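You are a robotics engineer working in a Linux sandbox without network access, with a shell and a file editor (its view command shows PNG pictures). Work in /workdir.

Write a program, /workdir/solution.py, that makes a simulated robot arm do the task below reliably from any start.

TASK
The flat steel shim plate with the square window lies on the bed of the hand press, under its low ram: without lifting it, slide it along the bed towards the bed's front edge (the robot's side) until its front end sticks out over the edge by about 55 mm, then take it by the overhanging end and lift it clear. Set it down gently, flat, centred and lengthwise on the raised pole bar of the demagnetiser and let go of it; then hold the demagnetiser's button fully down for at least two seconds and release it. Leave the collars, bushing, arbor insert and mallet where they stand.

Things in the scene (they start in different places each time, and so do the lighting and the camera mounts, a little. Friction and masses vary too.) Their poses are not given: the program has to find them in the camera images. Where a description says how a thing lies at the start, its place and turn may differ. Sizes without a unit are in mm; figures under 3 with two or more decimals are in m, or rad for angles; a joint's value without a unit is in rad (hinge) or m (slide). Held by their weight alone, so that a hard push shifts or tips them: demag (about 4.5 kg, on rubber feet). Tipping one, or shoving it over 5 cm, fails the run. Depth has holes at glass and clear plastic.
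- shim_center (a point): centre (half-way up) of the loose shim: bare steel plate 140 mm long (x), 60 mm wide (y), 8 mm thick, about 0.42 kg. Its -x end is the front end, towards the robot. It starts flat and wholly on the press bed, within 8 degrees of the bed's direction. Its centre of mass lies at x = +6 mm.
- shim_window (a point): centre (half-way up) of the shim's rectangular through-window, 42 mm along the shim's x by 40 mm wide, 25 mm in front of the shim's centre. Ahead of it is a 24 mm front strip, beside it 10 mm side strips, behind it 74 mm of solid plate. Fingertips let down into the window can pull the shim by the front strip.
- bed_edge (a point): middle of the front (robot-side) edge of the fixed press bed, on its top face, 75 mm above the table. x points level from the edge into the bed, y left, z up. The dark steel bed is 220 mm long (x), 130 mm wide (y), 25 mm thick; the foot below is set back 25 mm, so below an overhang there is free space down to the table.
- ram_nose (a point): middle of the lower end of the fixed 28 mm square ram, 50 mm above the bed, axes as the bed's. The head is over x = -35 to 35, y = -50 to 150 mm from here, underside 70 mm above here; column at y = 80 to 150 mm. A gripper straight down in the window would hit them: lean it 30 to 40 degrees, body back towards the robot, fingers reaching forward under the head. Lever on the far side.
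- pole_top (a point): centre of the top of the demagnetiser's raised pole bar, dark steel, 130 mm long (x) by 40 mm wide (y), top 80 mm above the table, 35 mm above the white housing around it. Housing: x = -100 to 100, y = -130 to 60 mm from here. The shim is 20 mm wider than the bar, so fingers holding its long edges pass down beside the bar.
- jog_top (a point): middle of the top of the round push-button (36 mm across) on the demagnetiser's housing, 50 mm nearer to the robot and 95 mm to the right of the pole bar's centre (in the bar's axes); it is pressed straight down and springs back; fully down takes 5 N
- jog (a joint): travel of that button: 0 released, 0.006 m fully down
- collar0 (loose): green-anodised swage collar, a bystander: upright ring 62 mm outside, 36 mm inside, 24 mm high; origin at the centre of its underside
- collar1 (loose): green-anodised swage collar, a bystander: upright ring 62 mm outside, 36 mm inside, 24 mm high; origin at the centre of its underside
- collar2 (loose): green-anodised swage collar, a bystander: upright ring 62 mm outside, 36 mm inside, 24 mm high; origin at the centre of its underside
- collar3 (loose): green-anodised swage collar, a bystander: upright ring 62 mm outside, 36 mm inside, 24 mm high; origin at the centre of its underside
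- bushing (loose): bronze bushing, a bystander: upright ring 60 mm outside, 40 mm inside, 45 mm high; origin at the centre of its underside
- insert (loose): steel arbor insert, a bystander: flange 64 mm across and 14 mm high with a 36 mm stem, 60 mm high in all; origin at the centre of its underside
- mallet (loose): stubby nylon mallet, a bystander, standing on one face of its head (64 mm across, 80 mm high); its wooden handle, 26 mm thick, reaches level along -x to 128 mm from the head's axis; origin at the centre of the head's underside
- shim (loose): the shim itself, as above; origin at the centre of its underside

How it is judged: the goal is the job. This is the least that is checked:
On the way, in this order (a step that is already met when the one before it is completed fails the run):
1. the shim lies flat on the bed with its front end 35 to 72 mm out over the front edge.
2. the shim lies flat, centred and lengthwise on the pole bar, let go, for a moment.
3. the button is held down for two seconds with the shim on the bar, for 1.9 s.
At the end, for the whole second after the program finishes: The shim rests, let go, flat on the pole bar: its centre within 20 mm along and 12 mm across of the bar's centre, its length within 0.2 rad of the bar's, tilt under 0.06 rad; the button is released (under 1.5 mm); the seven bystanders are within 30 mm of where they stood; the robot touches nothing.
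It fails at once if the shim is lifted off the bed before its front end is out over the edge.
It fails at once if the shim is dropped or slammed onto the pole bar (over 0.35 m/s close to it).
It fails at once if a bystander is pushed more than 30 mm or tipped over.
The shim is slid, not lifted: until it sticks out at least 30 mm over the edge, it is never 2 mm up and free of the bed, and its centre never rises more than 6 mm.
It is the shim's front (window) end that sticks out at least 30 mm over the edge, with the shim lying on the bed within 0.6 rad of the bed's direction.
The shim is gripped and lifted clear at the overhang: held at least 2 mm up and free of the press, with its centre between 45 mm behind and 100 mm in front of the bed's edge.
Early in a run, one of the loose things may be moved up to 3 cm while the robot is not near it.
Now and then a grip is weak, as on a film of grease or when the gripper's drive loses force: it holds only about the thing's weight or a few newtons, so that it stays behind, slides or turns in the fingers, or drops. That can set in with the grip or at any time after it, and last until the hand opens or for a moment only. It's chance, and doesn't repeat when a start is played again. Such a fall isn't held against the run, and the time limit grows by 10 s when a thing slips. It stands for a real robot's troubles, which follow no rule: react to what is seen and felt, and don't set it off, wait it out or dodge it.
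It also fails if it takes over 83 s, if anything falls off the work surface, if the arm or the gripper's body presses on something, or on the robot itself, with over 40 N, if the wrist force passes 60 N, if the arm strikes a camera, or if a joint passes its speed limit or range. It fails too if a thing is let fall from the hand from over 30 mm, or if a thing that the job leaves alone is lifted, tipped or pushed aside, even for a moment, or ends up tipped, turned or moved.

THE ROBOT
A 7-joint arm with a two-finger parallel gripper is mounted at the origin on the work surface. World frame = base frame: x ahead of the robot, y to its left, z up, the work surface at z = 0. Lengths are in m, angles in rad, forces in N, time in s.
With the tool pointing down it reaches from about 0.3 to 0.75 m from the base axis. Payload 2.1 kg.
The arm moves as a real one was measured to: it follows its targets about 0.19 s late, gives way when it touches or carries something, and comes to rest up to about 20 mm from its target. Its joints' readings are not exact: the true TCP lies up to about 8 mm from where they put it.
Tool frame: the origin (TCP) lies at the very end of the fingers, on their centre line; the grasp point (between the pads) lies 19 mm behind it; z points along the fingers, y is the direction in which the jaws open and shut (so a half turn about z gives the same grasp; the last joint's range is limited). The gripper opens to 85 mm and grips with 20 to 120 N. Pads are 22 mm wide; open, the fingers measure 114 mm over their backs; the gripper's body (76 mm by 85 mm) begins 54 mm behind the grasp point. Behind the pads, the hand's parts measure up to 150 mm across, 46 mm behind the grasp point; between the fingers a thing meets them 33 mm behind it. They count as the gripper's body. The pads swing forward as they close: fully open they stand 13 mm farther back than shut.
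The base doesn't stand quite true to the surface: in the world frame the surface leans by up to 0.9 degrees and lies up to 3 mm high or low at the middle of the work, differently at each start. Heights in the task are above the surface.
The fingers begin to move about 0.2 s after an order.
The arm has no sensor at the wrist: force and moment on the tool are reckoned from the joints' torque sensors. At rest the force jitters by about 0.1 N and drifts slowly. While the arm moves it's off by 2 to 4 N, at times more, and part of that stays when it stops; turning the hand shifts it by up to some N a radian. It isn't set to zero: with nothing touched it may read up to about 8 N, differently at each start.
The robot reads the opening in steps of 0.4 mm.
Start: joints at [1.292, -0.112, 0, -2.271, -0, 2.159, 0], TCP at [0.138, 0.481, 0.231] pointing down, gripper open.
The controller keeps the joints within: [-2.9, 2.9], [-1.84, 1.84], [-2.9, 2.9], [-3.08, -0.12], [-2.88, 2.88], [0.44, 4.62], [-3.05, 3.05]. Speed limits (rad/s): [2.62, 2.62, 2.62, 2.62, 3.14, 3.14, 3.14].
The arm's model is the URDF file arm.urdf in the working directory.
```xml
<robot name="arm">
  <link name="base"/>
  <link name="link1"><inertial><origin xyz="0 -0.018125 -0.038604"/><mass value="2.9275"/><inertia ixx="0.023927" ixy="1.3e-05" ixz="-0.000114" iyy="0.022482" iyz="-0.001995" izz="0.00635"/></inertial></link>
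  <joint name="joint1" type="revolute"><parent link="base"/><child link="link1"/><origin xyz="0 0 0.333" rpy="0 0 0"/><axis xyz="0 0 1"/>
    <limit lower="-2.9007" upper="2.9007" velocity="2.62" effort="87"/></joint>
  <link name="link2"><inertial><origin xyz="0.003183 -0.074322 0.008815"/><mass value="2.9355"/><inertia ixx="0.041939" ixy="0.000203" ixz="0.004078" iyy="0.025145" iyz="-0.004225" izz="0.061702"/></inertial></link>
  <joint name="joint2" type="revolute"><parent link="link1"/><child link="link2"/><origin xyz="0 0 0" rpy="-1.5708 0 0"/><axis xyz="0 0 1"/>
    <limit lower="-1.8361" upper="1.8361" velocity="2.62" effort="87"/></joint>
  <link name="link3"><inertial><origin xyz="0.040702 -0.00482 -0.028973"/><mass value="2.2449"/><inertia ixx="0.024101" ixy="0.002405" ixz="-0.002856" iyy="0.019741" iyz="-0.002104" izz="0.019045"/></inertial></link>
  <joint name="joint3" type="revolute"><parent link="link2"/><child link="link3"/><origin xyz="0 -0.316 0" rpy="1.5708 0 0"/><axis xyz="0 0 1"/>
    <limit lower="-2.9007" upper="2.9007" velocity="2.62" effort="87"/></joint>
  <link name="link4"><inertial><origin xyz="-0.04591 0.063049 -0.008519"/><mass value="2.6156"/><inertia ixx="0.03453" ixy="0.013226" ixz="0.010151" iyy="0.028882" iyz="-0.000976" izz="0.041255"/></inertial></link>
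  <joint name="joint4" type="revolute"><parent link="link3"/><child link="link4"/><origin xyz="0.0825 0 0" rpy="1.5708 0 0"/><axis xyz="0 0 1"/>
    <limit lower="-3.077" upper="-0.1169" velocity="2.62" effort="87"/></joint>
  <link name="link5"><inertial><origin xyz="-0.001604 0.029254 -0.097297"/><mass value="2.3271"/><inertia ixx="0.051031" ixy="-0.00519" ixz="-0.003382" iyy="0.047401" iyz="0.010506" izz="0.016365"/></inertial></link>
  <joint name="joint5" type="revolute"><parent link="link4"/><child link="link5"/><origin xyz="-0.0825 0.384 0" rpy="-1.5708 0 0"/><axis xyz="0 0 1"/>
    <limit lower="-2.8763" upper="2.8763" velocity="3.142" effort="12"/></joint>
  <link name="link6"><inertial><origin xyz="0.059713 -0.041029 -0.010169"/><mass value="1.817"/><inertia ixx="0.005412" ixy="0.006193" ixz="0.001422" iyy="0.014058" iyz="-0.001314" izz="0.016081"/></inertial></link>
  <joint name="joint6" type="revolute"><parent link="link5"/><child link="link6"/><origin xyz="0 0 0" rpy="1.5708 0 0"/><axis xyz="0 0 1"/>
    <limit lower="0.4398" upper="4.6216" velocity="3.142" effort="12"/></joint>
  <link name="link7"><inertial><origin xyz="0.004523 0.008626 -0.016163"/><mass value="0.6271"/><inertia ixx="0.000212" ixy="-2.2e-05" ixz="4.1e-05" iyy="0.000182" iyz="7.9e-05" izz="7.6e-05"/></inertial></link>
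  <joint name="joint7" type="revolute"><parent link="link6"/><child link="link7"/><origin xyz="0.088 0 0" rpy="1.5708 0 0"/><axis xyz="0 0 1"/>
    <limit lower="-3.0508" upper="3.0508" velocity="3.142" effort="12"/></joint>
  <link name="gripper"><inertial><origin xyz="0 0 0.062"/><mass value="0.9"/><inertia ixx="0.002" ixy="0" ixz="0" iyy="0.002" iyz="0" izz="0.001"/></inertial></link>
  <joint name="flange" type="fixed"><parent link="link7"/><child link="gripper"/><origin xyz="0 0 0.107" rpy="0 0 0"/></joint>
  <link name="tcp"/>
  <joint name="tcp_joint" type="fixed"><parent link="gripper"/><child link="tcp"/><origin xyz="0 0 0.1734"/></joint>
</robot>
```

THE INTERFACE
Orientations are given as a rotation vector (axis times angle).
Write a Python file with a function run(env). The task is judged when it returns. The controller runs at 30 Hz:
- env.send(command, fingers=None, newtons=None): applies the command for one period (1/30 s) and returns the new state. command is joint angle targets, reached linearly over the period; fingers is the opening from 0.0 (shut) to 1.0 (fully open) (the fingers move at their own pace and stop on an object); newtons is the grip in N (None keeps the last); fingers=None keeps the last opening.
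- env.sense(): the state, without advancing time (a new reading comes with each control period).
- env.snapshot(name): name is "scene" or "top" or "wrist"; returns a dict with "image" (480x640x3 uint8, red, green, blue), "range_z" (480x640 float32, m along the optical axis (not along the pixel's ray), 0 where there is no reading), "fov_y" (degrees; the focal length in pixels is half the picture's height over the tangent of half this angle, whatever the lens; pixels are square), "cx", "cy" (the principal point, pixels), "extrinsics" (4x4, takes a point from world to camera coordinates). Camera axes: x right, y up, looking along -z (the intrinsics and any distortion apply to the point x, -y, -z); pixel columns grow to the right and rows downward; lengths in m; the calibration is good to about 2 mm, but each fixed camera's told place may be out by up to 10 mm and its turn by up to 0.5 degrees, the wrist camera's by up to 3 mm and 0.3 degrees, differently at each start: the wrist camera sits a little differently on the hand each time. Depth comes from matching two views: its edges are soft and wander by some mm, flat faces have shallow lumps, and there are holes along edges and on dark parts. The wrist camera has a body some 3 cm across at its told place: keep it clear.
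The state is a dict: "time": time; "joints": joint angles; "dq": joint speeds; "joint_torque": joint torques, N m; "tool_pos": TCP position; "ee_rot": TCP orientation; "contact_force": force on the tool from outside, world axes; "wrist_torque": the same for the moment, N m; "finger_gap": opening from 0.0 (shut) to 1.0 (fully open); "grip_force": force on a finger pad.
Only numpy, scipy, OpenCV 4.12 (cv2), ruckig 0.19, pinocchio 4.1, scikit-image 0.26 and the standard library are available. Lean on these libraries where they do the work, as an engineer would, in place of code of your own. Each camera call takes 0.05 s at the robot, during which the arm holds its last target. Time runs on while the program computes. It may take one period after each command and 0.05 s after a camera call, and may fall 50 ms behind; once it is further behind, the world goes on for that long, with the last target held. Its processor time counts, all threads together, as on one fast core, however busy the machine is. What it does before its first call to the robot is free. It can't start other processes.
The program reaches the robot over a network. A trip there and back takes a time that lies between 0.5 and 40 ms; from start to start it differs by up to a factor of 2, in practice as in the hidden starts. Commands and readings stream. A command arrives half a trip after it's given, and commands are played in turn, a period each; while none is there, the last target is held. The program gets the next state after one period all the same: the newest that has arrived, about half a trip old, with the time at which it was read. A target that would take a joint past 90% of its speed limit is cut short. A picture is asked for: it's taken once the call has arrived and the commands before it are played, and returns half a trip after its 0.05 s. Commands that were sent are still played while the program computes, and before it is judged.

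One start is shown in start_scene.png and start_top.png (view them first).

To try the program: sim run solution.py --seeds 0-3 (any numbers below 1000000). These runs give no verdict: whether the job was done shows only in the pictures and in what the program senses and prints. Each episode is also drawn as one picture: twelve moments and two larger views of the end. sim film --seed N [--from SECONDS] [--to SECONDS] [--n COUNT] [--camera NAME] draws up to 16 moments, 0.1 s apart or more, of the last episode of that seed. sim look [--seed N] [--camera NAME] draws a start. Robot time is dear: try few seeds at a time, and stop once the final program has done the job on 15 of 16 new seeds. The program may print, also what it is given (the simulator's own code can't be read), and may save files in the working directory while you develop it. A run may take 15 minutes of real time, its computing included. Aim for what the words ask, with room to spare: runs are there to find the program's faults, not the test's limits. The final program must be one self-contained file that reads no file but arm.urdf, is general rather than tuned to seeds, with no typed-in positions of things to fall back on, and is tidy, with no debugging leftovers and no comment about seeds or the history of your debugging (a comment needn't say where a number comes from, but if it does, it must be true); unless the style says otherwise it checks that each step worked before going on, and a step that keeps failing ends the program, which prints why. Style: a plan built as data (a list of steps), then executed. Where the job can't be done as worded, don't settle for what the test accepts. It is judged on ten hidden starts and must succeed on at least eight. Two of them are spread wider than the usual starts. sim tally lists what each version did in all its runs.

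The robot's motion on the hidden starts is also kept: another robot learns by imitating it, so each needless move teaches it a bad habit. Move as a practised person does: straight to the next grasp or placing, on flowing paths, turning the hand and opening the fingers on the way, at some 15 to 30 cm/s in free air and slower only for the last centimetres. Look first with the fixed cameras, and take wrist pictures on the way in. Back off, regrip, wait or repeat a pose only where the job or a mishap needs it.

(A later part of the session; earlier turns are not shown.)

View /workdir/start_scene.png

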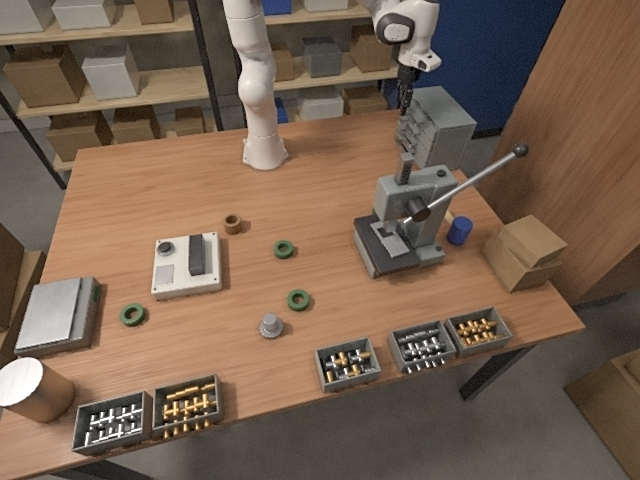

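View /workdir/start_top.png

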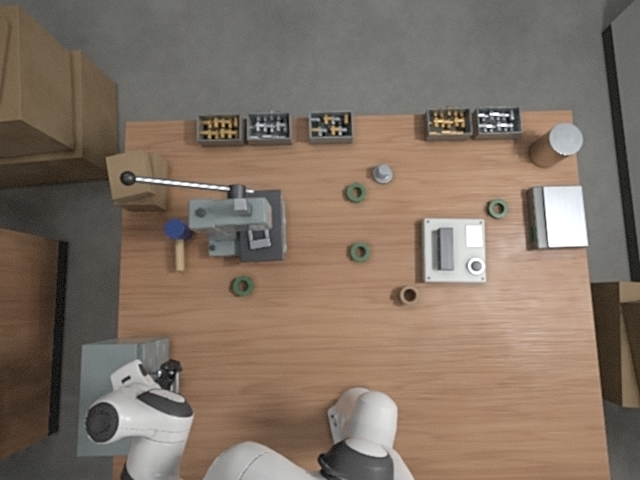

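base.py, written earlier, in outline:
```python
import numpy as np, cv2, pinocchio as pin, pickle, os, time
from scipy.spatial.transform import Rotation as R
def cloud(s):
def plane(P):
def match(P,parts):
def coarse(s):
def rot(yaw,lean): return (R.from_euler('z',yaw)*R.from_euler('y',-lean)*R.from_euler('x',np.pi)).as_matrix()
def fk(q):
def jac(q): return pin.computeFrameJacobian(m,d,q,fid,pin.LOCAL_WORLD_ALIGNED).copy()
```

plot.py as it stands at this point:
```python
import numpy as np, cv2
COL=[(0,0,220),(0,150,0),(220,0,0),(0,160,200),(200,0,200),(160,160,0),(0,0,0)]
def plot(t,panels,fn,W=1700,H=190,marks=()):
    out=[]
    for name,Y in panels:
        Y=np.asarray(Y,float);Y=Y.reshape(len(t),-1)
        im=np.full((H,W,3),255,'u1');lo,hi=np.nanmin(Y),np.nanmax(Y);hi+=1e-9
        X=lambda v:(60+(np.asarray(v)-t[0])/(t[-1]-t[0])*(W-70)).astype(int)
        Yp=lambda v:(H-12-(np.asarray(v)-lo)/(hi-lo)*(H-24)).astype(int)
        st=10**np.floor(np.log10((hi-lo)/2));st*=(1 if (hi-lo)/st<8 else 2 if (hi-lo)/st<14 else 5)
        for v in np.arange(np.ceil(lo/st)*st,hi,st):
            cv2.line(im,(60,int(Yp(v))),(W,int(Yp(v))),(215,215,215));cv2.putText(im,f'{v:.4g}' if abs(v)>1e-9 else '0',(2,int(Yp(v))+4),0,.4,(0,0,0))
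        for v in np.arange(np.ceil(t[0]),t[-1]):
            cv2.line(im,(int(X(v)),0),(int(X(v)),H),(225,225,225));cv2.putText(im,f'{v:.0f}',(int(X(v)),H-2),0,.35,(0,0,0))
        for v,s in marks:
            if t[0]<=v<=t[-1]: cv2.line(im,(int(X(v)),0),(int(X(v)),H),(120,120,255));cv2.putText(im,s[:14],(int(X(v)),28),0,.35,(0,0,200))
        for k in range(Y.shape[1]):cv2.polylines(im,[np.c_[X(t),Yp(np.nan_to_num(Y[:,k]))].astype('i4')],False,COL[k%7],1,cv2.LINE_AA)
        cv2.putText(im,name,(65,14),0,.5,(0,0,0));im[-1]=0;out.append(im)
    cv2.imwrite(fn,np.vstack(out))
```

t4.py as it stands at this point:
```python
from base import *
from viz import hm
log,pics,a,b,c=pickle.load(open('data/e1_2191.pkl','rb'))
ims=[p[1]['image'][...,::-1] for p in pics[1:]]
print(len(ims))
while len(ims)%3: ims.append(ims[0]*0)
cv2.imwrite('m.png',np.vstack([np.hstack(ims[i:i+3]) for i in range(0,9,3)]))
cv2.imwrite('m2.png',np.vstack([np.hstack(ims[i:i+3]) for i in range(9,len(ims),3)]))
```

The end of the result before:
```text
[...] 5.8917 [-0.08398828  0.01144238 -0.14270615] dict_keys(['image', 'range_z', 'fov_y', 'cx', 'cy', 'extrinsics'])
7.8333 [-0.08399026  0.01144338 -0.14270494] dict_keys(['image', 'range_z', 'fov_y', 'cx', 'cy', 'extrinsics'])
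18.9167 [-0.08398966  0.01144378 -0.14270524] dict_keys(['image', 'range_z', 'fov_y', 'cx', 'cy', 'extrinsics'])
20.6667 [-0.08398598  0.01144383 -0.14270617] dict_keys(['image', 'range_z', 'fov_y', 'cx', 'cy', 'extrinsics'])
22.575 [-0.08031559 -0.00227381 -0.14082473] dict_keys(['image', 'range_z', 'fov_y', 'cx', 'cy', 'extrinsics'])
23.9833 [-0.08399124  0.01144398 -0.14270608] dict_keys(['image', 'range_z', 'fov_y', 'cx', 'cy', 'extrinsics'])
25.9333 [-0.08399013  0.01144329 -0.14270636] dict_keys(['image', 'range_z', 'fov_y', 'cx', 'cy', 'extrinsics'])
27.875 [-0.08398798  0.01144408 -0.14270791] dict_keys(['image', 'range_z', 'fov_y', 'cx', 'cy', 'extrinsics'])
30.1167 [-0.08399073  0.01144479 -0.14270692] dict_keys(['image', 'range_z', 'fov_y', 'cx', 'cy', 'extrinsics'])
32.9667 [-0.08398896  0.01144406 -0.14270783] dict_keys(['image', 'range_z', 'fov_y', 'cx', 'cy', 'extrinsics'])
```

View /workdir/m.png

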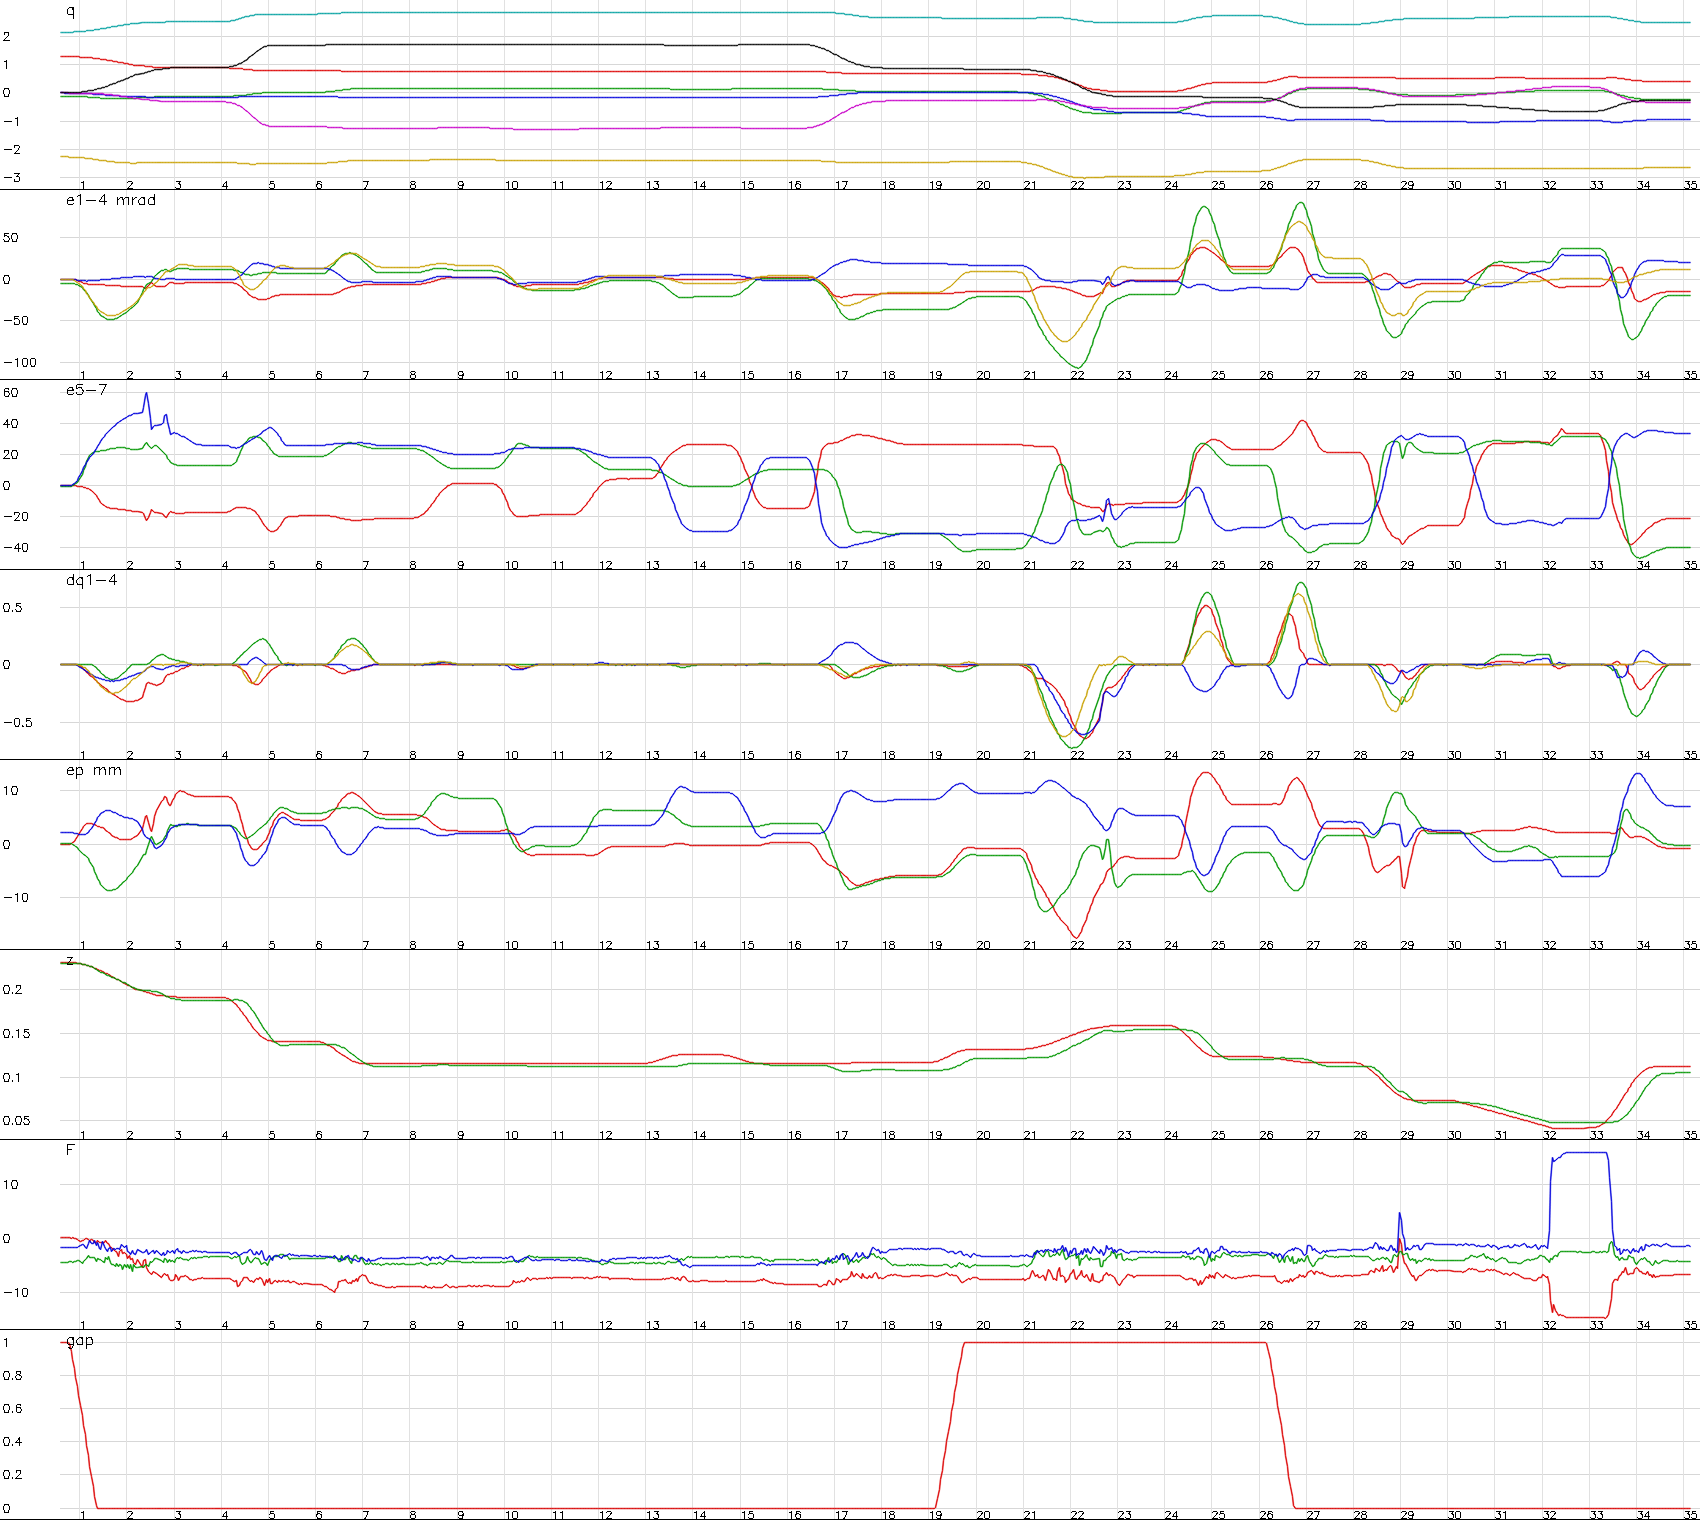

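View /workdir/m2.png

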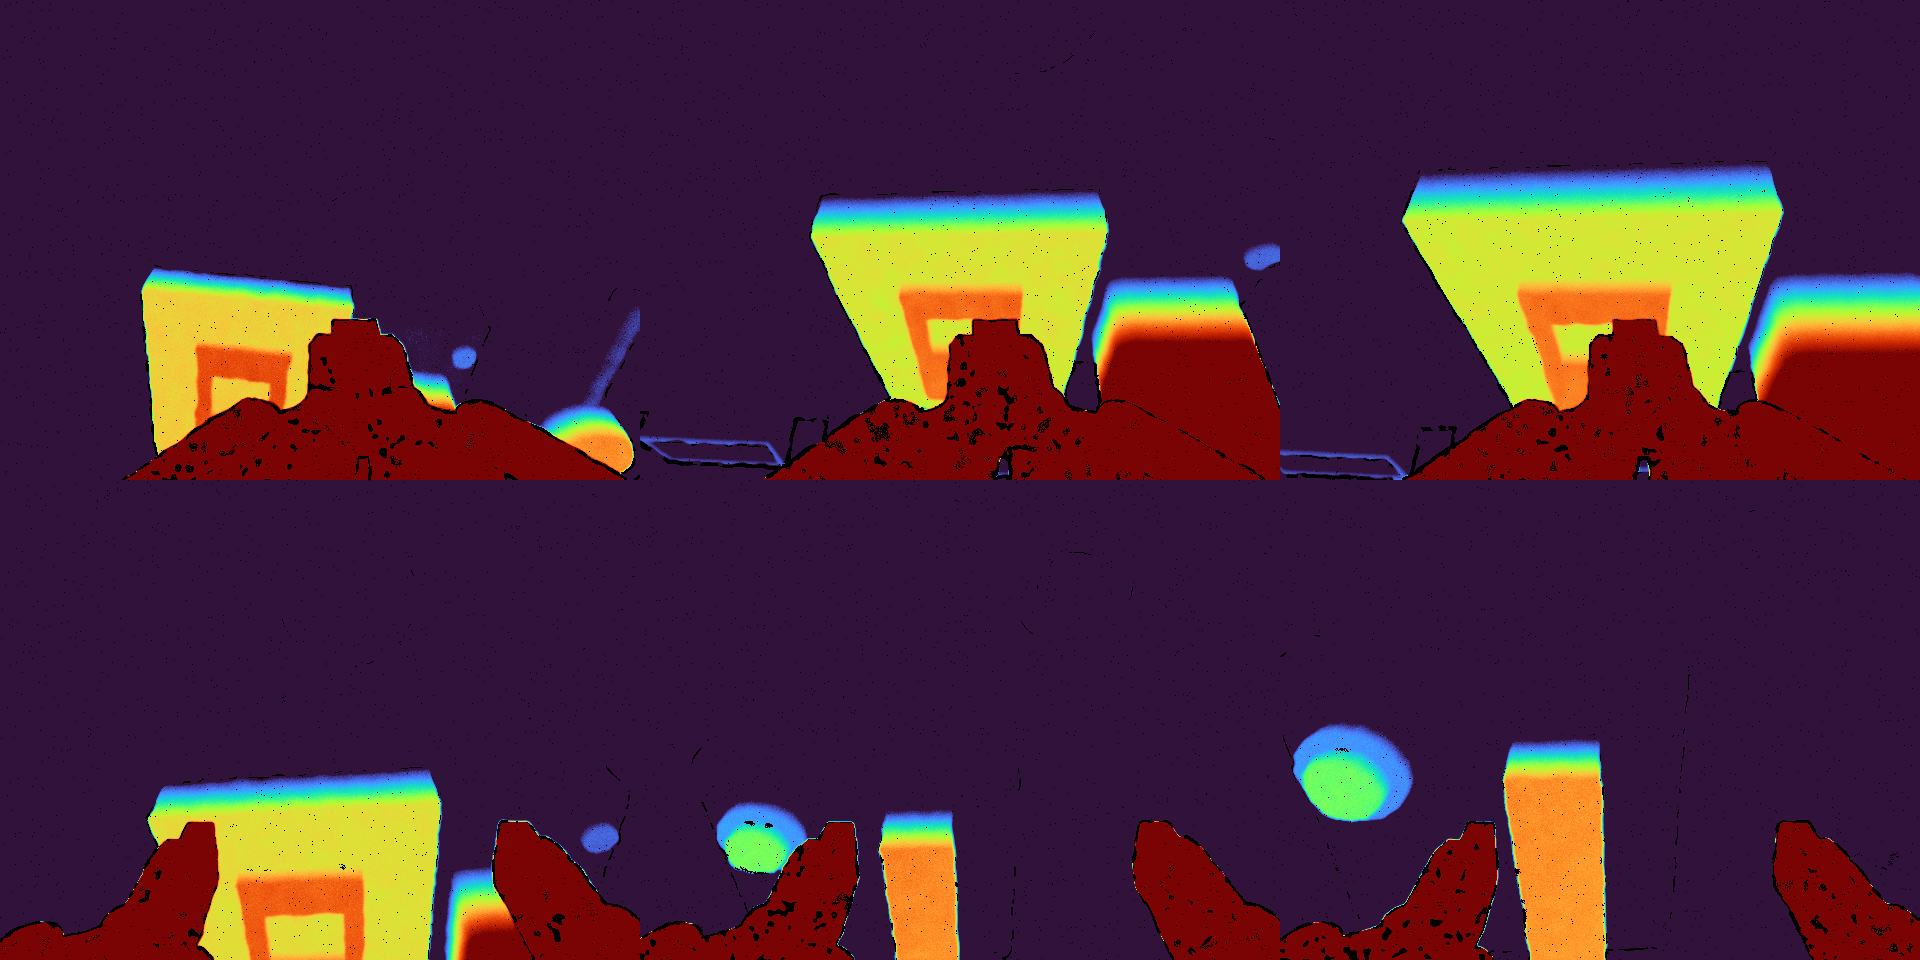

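```bash
cd /workdir; cat > t6.py <<'E'
from base import *
from plot import plot
from scipy.signal import savgol_filter
from scipy.optimize import least_squares
np.set_printoptions(precision=3,suppress=True,linewidth=150)
log,pics,a,b,c=pickle.load(open('data/e1_2191.pkl','rb'))
t=np.array([s['time'] for _,s in log]);qc=np.array([q for q,_ in log]);q=np.array([s['joints'] for _,s in log]);dq=np.array([s['dq'] for _,s in log])
F=np.array([s['contact_force'] for _,s in log])
ddq=savgol_filter(dq,5,2,deriv=1,delta=1/30,axis=0)
J=np.array([jac(x) for x in q])
ine=np.array([pin.rnea(m,d,q[i],dq[i],ddq[i])-pin.rnea(m,d,q[i],0*dq[i],0*dq[i]) for i in range(len(t))])
g=np.array([pin.computeGeneralizedGravity(m,d,x).copy() for x in q])
good=np.ones(len(t),bool)
for i in np.where(np.diff(t)>.05)[0]: good[max(i-2,0):i+6]=0
good&=~((t>28.8)&(t<29.3))&~((t>32)&(t<33.5))
W=(abs(dq)>.015)&good[:,None]
def tau(x):
    Kq,Dq,kx,dx,delay=x[:7],x[7:14],x[14:16],x[16:18],x[18]
    e=np.array([np.interp(t-delay,t,qc[:,j]) for j in range(7)]).T-q
    Je=np.einsum('nij,nj->ni',J,e);Jv=np.einsum('nij,nj->ni',J,dq)
    return Kq*e-Dq*dq+np.einsum('nij,ni->nj',J,Je*np.repeat(kx,3)-Jv*np.repeat(dx,3))-ine-x[33]*ddq
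x0=np.r_[40,30,50,25,35,25,10,4,6,5,5,3,2,1,400,15,37,2,.04,[.8]*7,[0]*7,.1]
def res(x): return np.r_[(tau(x)-x[19:26]*np.sign(dq)-x[26:33])[W],(x[:7]-x0[:7])*3]
r=least_squares(res,x0,loss='soft_l1',f_scale=.1);x=r.x
print('Kq',x[:7],'Dq',x[7:14],'kx',x[14:16],'dx',x[16:18],'delay',x[18],'\nf',x[19:26],'b',x[26:33],x[33],np.std(r.fun))
T=tau(x)
plot(t,[(f'j{j+1}',np.c_[T[:,j],np.where(abs(dq[:,j])>.005,x[19+j]*np.sign(dq[:,j]),0)+x[26+j]]) for j in range(7)],'m.png')
i=np.searchsorted(t,32.9);print(T[i],J[i,:3].T@(F[i]-F[i-30]))
E
python t6.py
```

View /workdir/m.png

```text
Kq [39.998 29.995 49.995 24.989 34.991 24.993  9.998] Dq [5.623 5.809 6.136 5.366 3.615 2.17  1.039] kx [89.382  7.155] dx [3.623 1.166] delay 0.09032533698311074 
f [0.563 0.697 0.496 0.542 0.762 0.902 0.353] b [ 0.009 -0.447  0.258  0.335  0.112 -0.088  0.028] 0.059831127365240294 0.20276579834040634
[-0.335  1.269  1.425  0.106  1.061  0.949 -0.272] [-1.125 -2.193 -1.451  1.466 -0.134 -0.314  0.   ]
```

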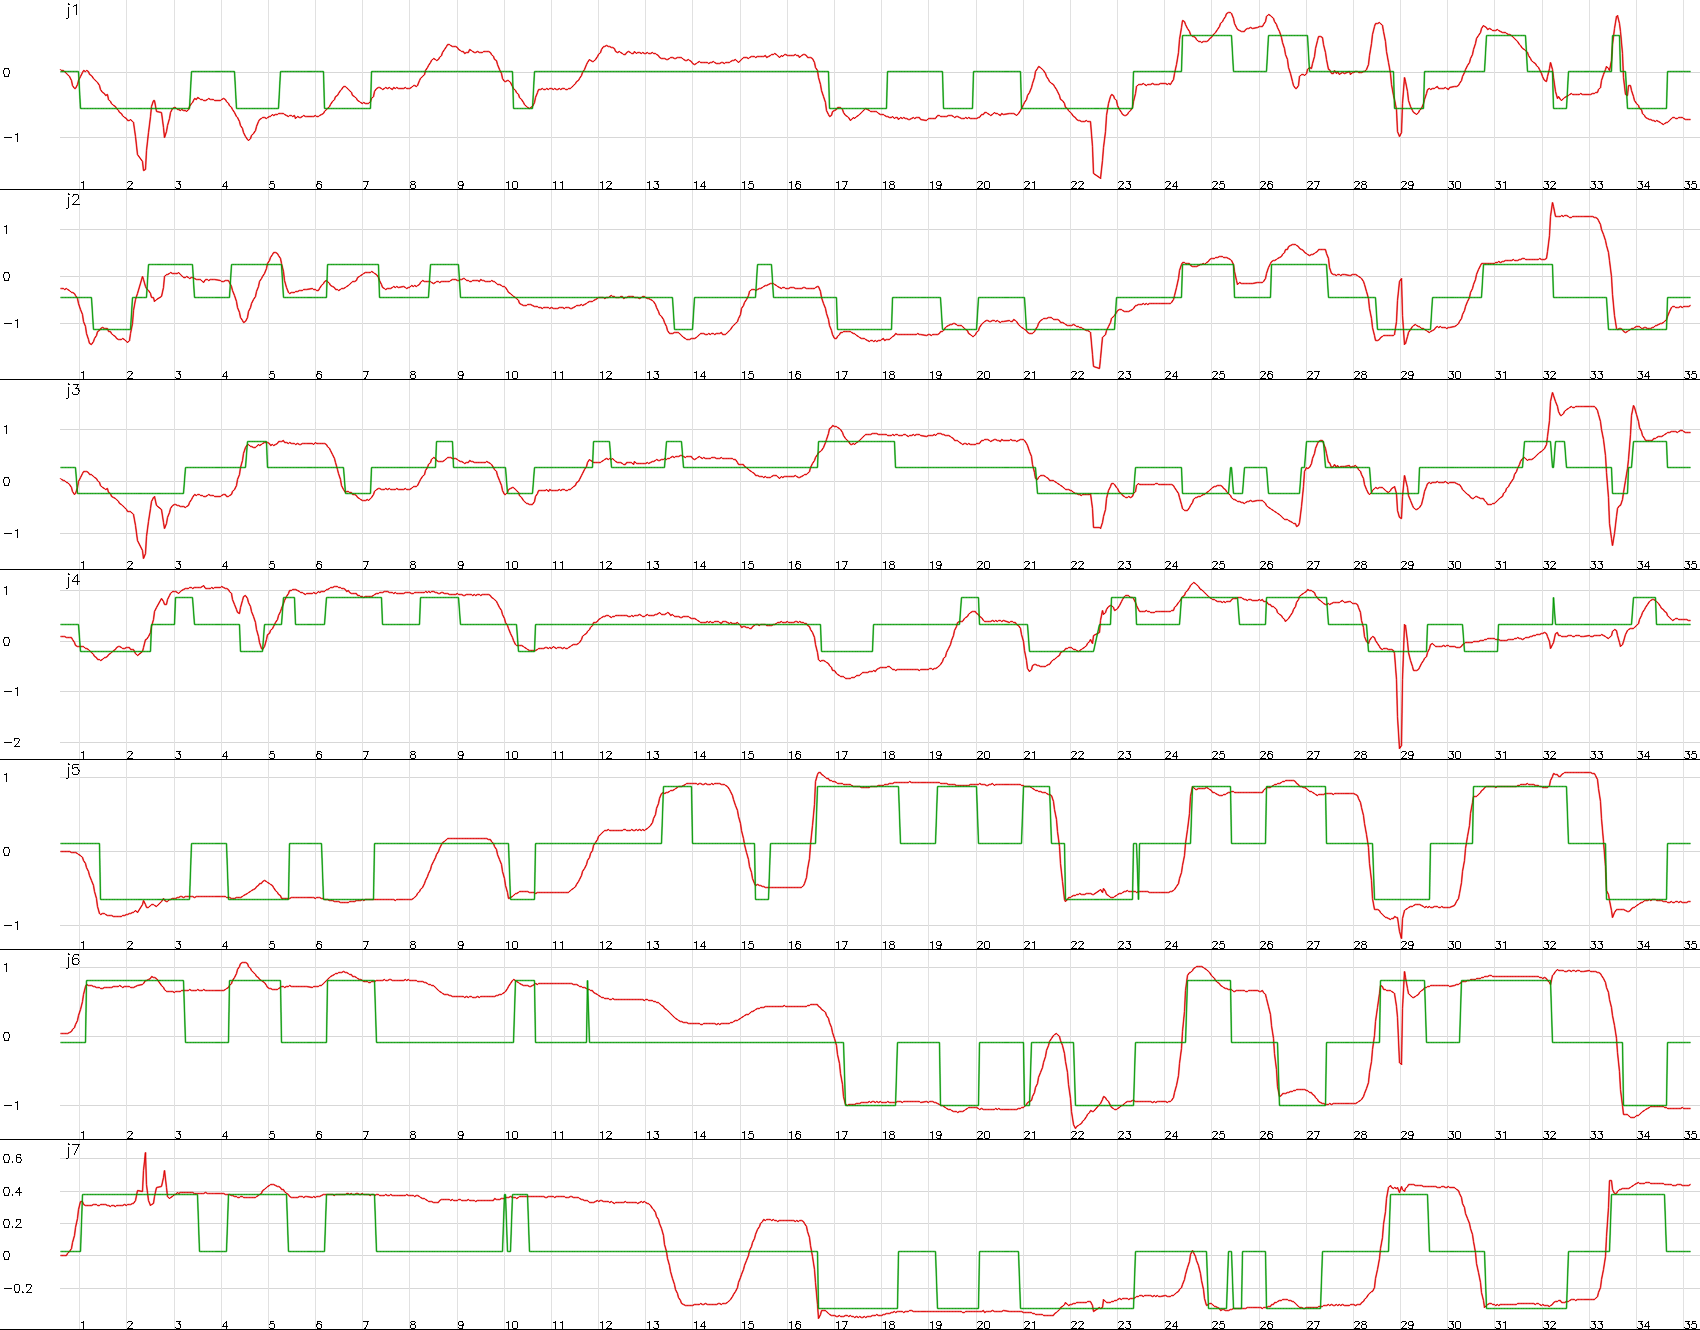

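```bash
cd /workdir; cat > ident.py <<'E'
import os;os.environ['OMP_NUM_THREADS']='1';os.environ['OPENBLAS_NUM_THREADS']='1'
from base import *
from plot import plot
from scipy.optimize import least_squares
import sys
np.set_printoptions(precision=3,suppress=True,linewidth=150)
log,pics,a,b,c=pickle.load(open('data/e1_2191.pkl','rb'))
t=np.array([s['time'] for _,s in log]);qc=np.array([q for q,_ in log]);q=np.array([s['joints'] for _,s in log])
F=np.array([s['contact_force'] for _,s in log])
# command knots, with holds during pictures
tk=[];qk=[]
for i in range(len(t)):
    if i and t[i]-t[i-1]>.04: tk.append(t[i]-1/30);qk.append(qc[i-1])
    tk.append(t[i]);qk.append(qc[i])
tk=np.array(tk);qk=np.array(qk)
h=1/90;ts=np.arange(t[0],t[-1],h)
I=lambda tt,T,Y:np.array([np.interp(tt,T,Y[:,j]) for j in range(Y.shape[1])]).T
qs=I(ts,t,q);dqs=np.gradient(qs,h,axis=0)
Js=np.array([jac(x) for x in qs]);Ms=np.array([pin.crba(m,d,x).copy() for x in qs])
Cs=np.array([pin.rnea(m,d,x,v,0*v)-pin.rnea(m,d,x,0*v,0*v) for x,v in zip(qs,dqs)])
gs=np.array([pin.computeGeneralizedGravity(m,d,x).copy() for x in qs])
Fs=I(ts,t,F);F0=Fs[np.searchsorted(ts,31.5)];ext=(Fs-F0)*((ts>32)&(ts<33.45))[:,None]+(Fs-Fs[np.searchsorted(ts,28.5)])*((ts>28.85)&(ts<29.1))[:,None]
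def simulate(X):
    n=len(X);Kq,Dq=X[:,:7],X[:,7:14];kx=np.repeat(X[:,14:16],3,1);dx=np.repeat(X[:,16:18],3,1);f=X[:,19:26];bb=X[:,26:33]
    C=np.array([I(ts-x[18],tk,qk) for x in X]);x=np.tile(q[0],(n,1));v=0*x;out=[];fr=0*x;E=np.eye(7)
    for i in range(len(ts)):
        J=Js[i].copy();Jf=J.copy()
        Jf=np.tile(J,(n,1,1));r=-X[:,34:35]*ZS[i];Jf[:,:3]+=np.cross(J[3:].T[None],r[:,None]).transpose(0,2,1)
        K=Kq[:,:,None]*E+Jf.transpose(0,2,1)@(kx[:,:,None]*Jf);D=Dq[:,:,None]*E+Jf.transpose(0,2,1)@(dx[:,:,None]*Jf)
        M=Ms[i]+X[:,33,None,None]*E
        Ai=np.linalg.inv(M+h*D)
        tau=(K@(C[:,i]-x)[...,None])[...,0]-bb-Cs[i]+J[:3].T@ext[i]+X[:,35:36]*J[2]+X[:,36:37]*gs[i]
        v=(Ai@((M@v[...,None])[...,0]+h*(tau+fr))[...,None])[...,0]
        for it in range(3):
            for j in range(7):
                new=np.clip(fr[:,j]-v[:,j]/(h*Ai[:,j,j]),-f[:,j],f[:,j]);v+=h*Ai[:,:,j]*(new-fr[:,j])[:,None];fr[:,j]=new
        out.append(x.copy());x=x+h*v
    return np.array(out).transpose(1,0,2)
ZS=np.array([fk(x)[:3,2] for x in qs])
x0=np.r_[40,30,50,25,35,25,10,5,6,5,5,3,2,1,400,15,37,2,.05,[.8]*6,.4,[0]*7,.1,.17,0,0]
sc=np.r_[x0[:19]*.5,[.4]*7,[.4]*7,.1,.1,3,.02]
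def resid(X):
    S=simulate(X)-qs;P=np.einsum('tij,ntj->nti',Js[:,:3],S)
    return np.c_[S[:,::3].reshape(len(X),-1)*1e3,P[:,::3].reshape(len(X),-1)*2e3,(X-x0)/sc*3]
def jf(x):
    X=np.vstack([x,x+np.diag(sc*.01)]);r=resid(X);return ((r[1:]-r[0])/(sc*.01)[:,None]).T
r=least_squares(lambda x:resid(x[None])[0],x0,jf,x_scale=sc,max_nfev=25,loss='soft_l1',f_scale=3);x=r.x
print('Kq',x[:7],'Dq',x[7:14],'kx',x[14:16],'dx',x[16:18],'delay',x[18],'\nf',x[19:26],'b',x[26:33],x[33:],np.std(r.fun))
np.save('data/par.npy',x)
S=simulate(x[None])[0]-qs
plot(ts,[('1-4',S[:,:4]*1e3),('5-7',S[:,4:]*1e3),('p',np.einsum('tij,tj->ti',Js[:,:3],S)*1e3)],'m.png')
E
time python ident.py
```

View /workdir/m.png

```text
Kq [37.002 27.43  50.108 19.831 38.322 29.807  7.647] Dq [4.631 5.894 5.18  4.599 3.673 2.283 0.778] kx [339.909  15.766] dx [30.147  2.027] delay 0.09653378769224889 
f [0.718 0.924 0.717 0.801 0.762 1.033 0.379] b [-0.067 -0.007  0.041 -0.236  0.186 -0.196  0.076] [ 0.037  0.157 -1.101 -0.026] 1.1931723517172146

real	0m34.663s
user	0m34.405s
sys	0m0.188s
```

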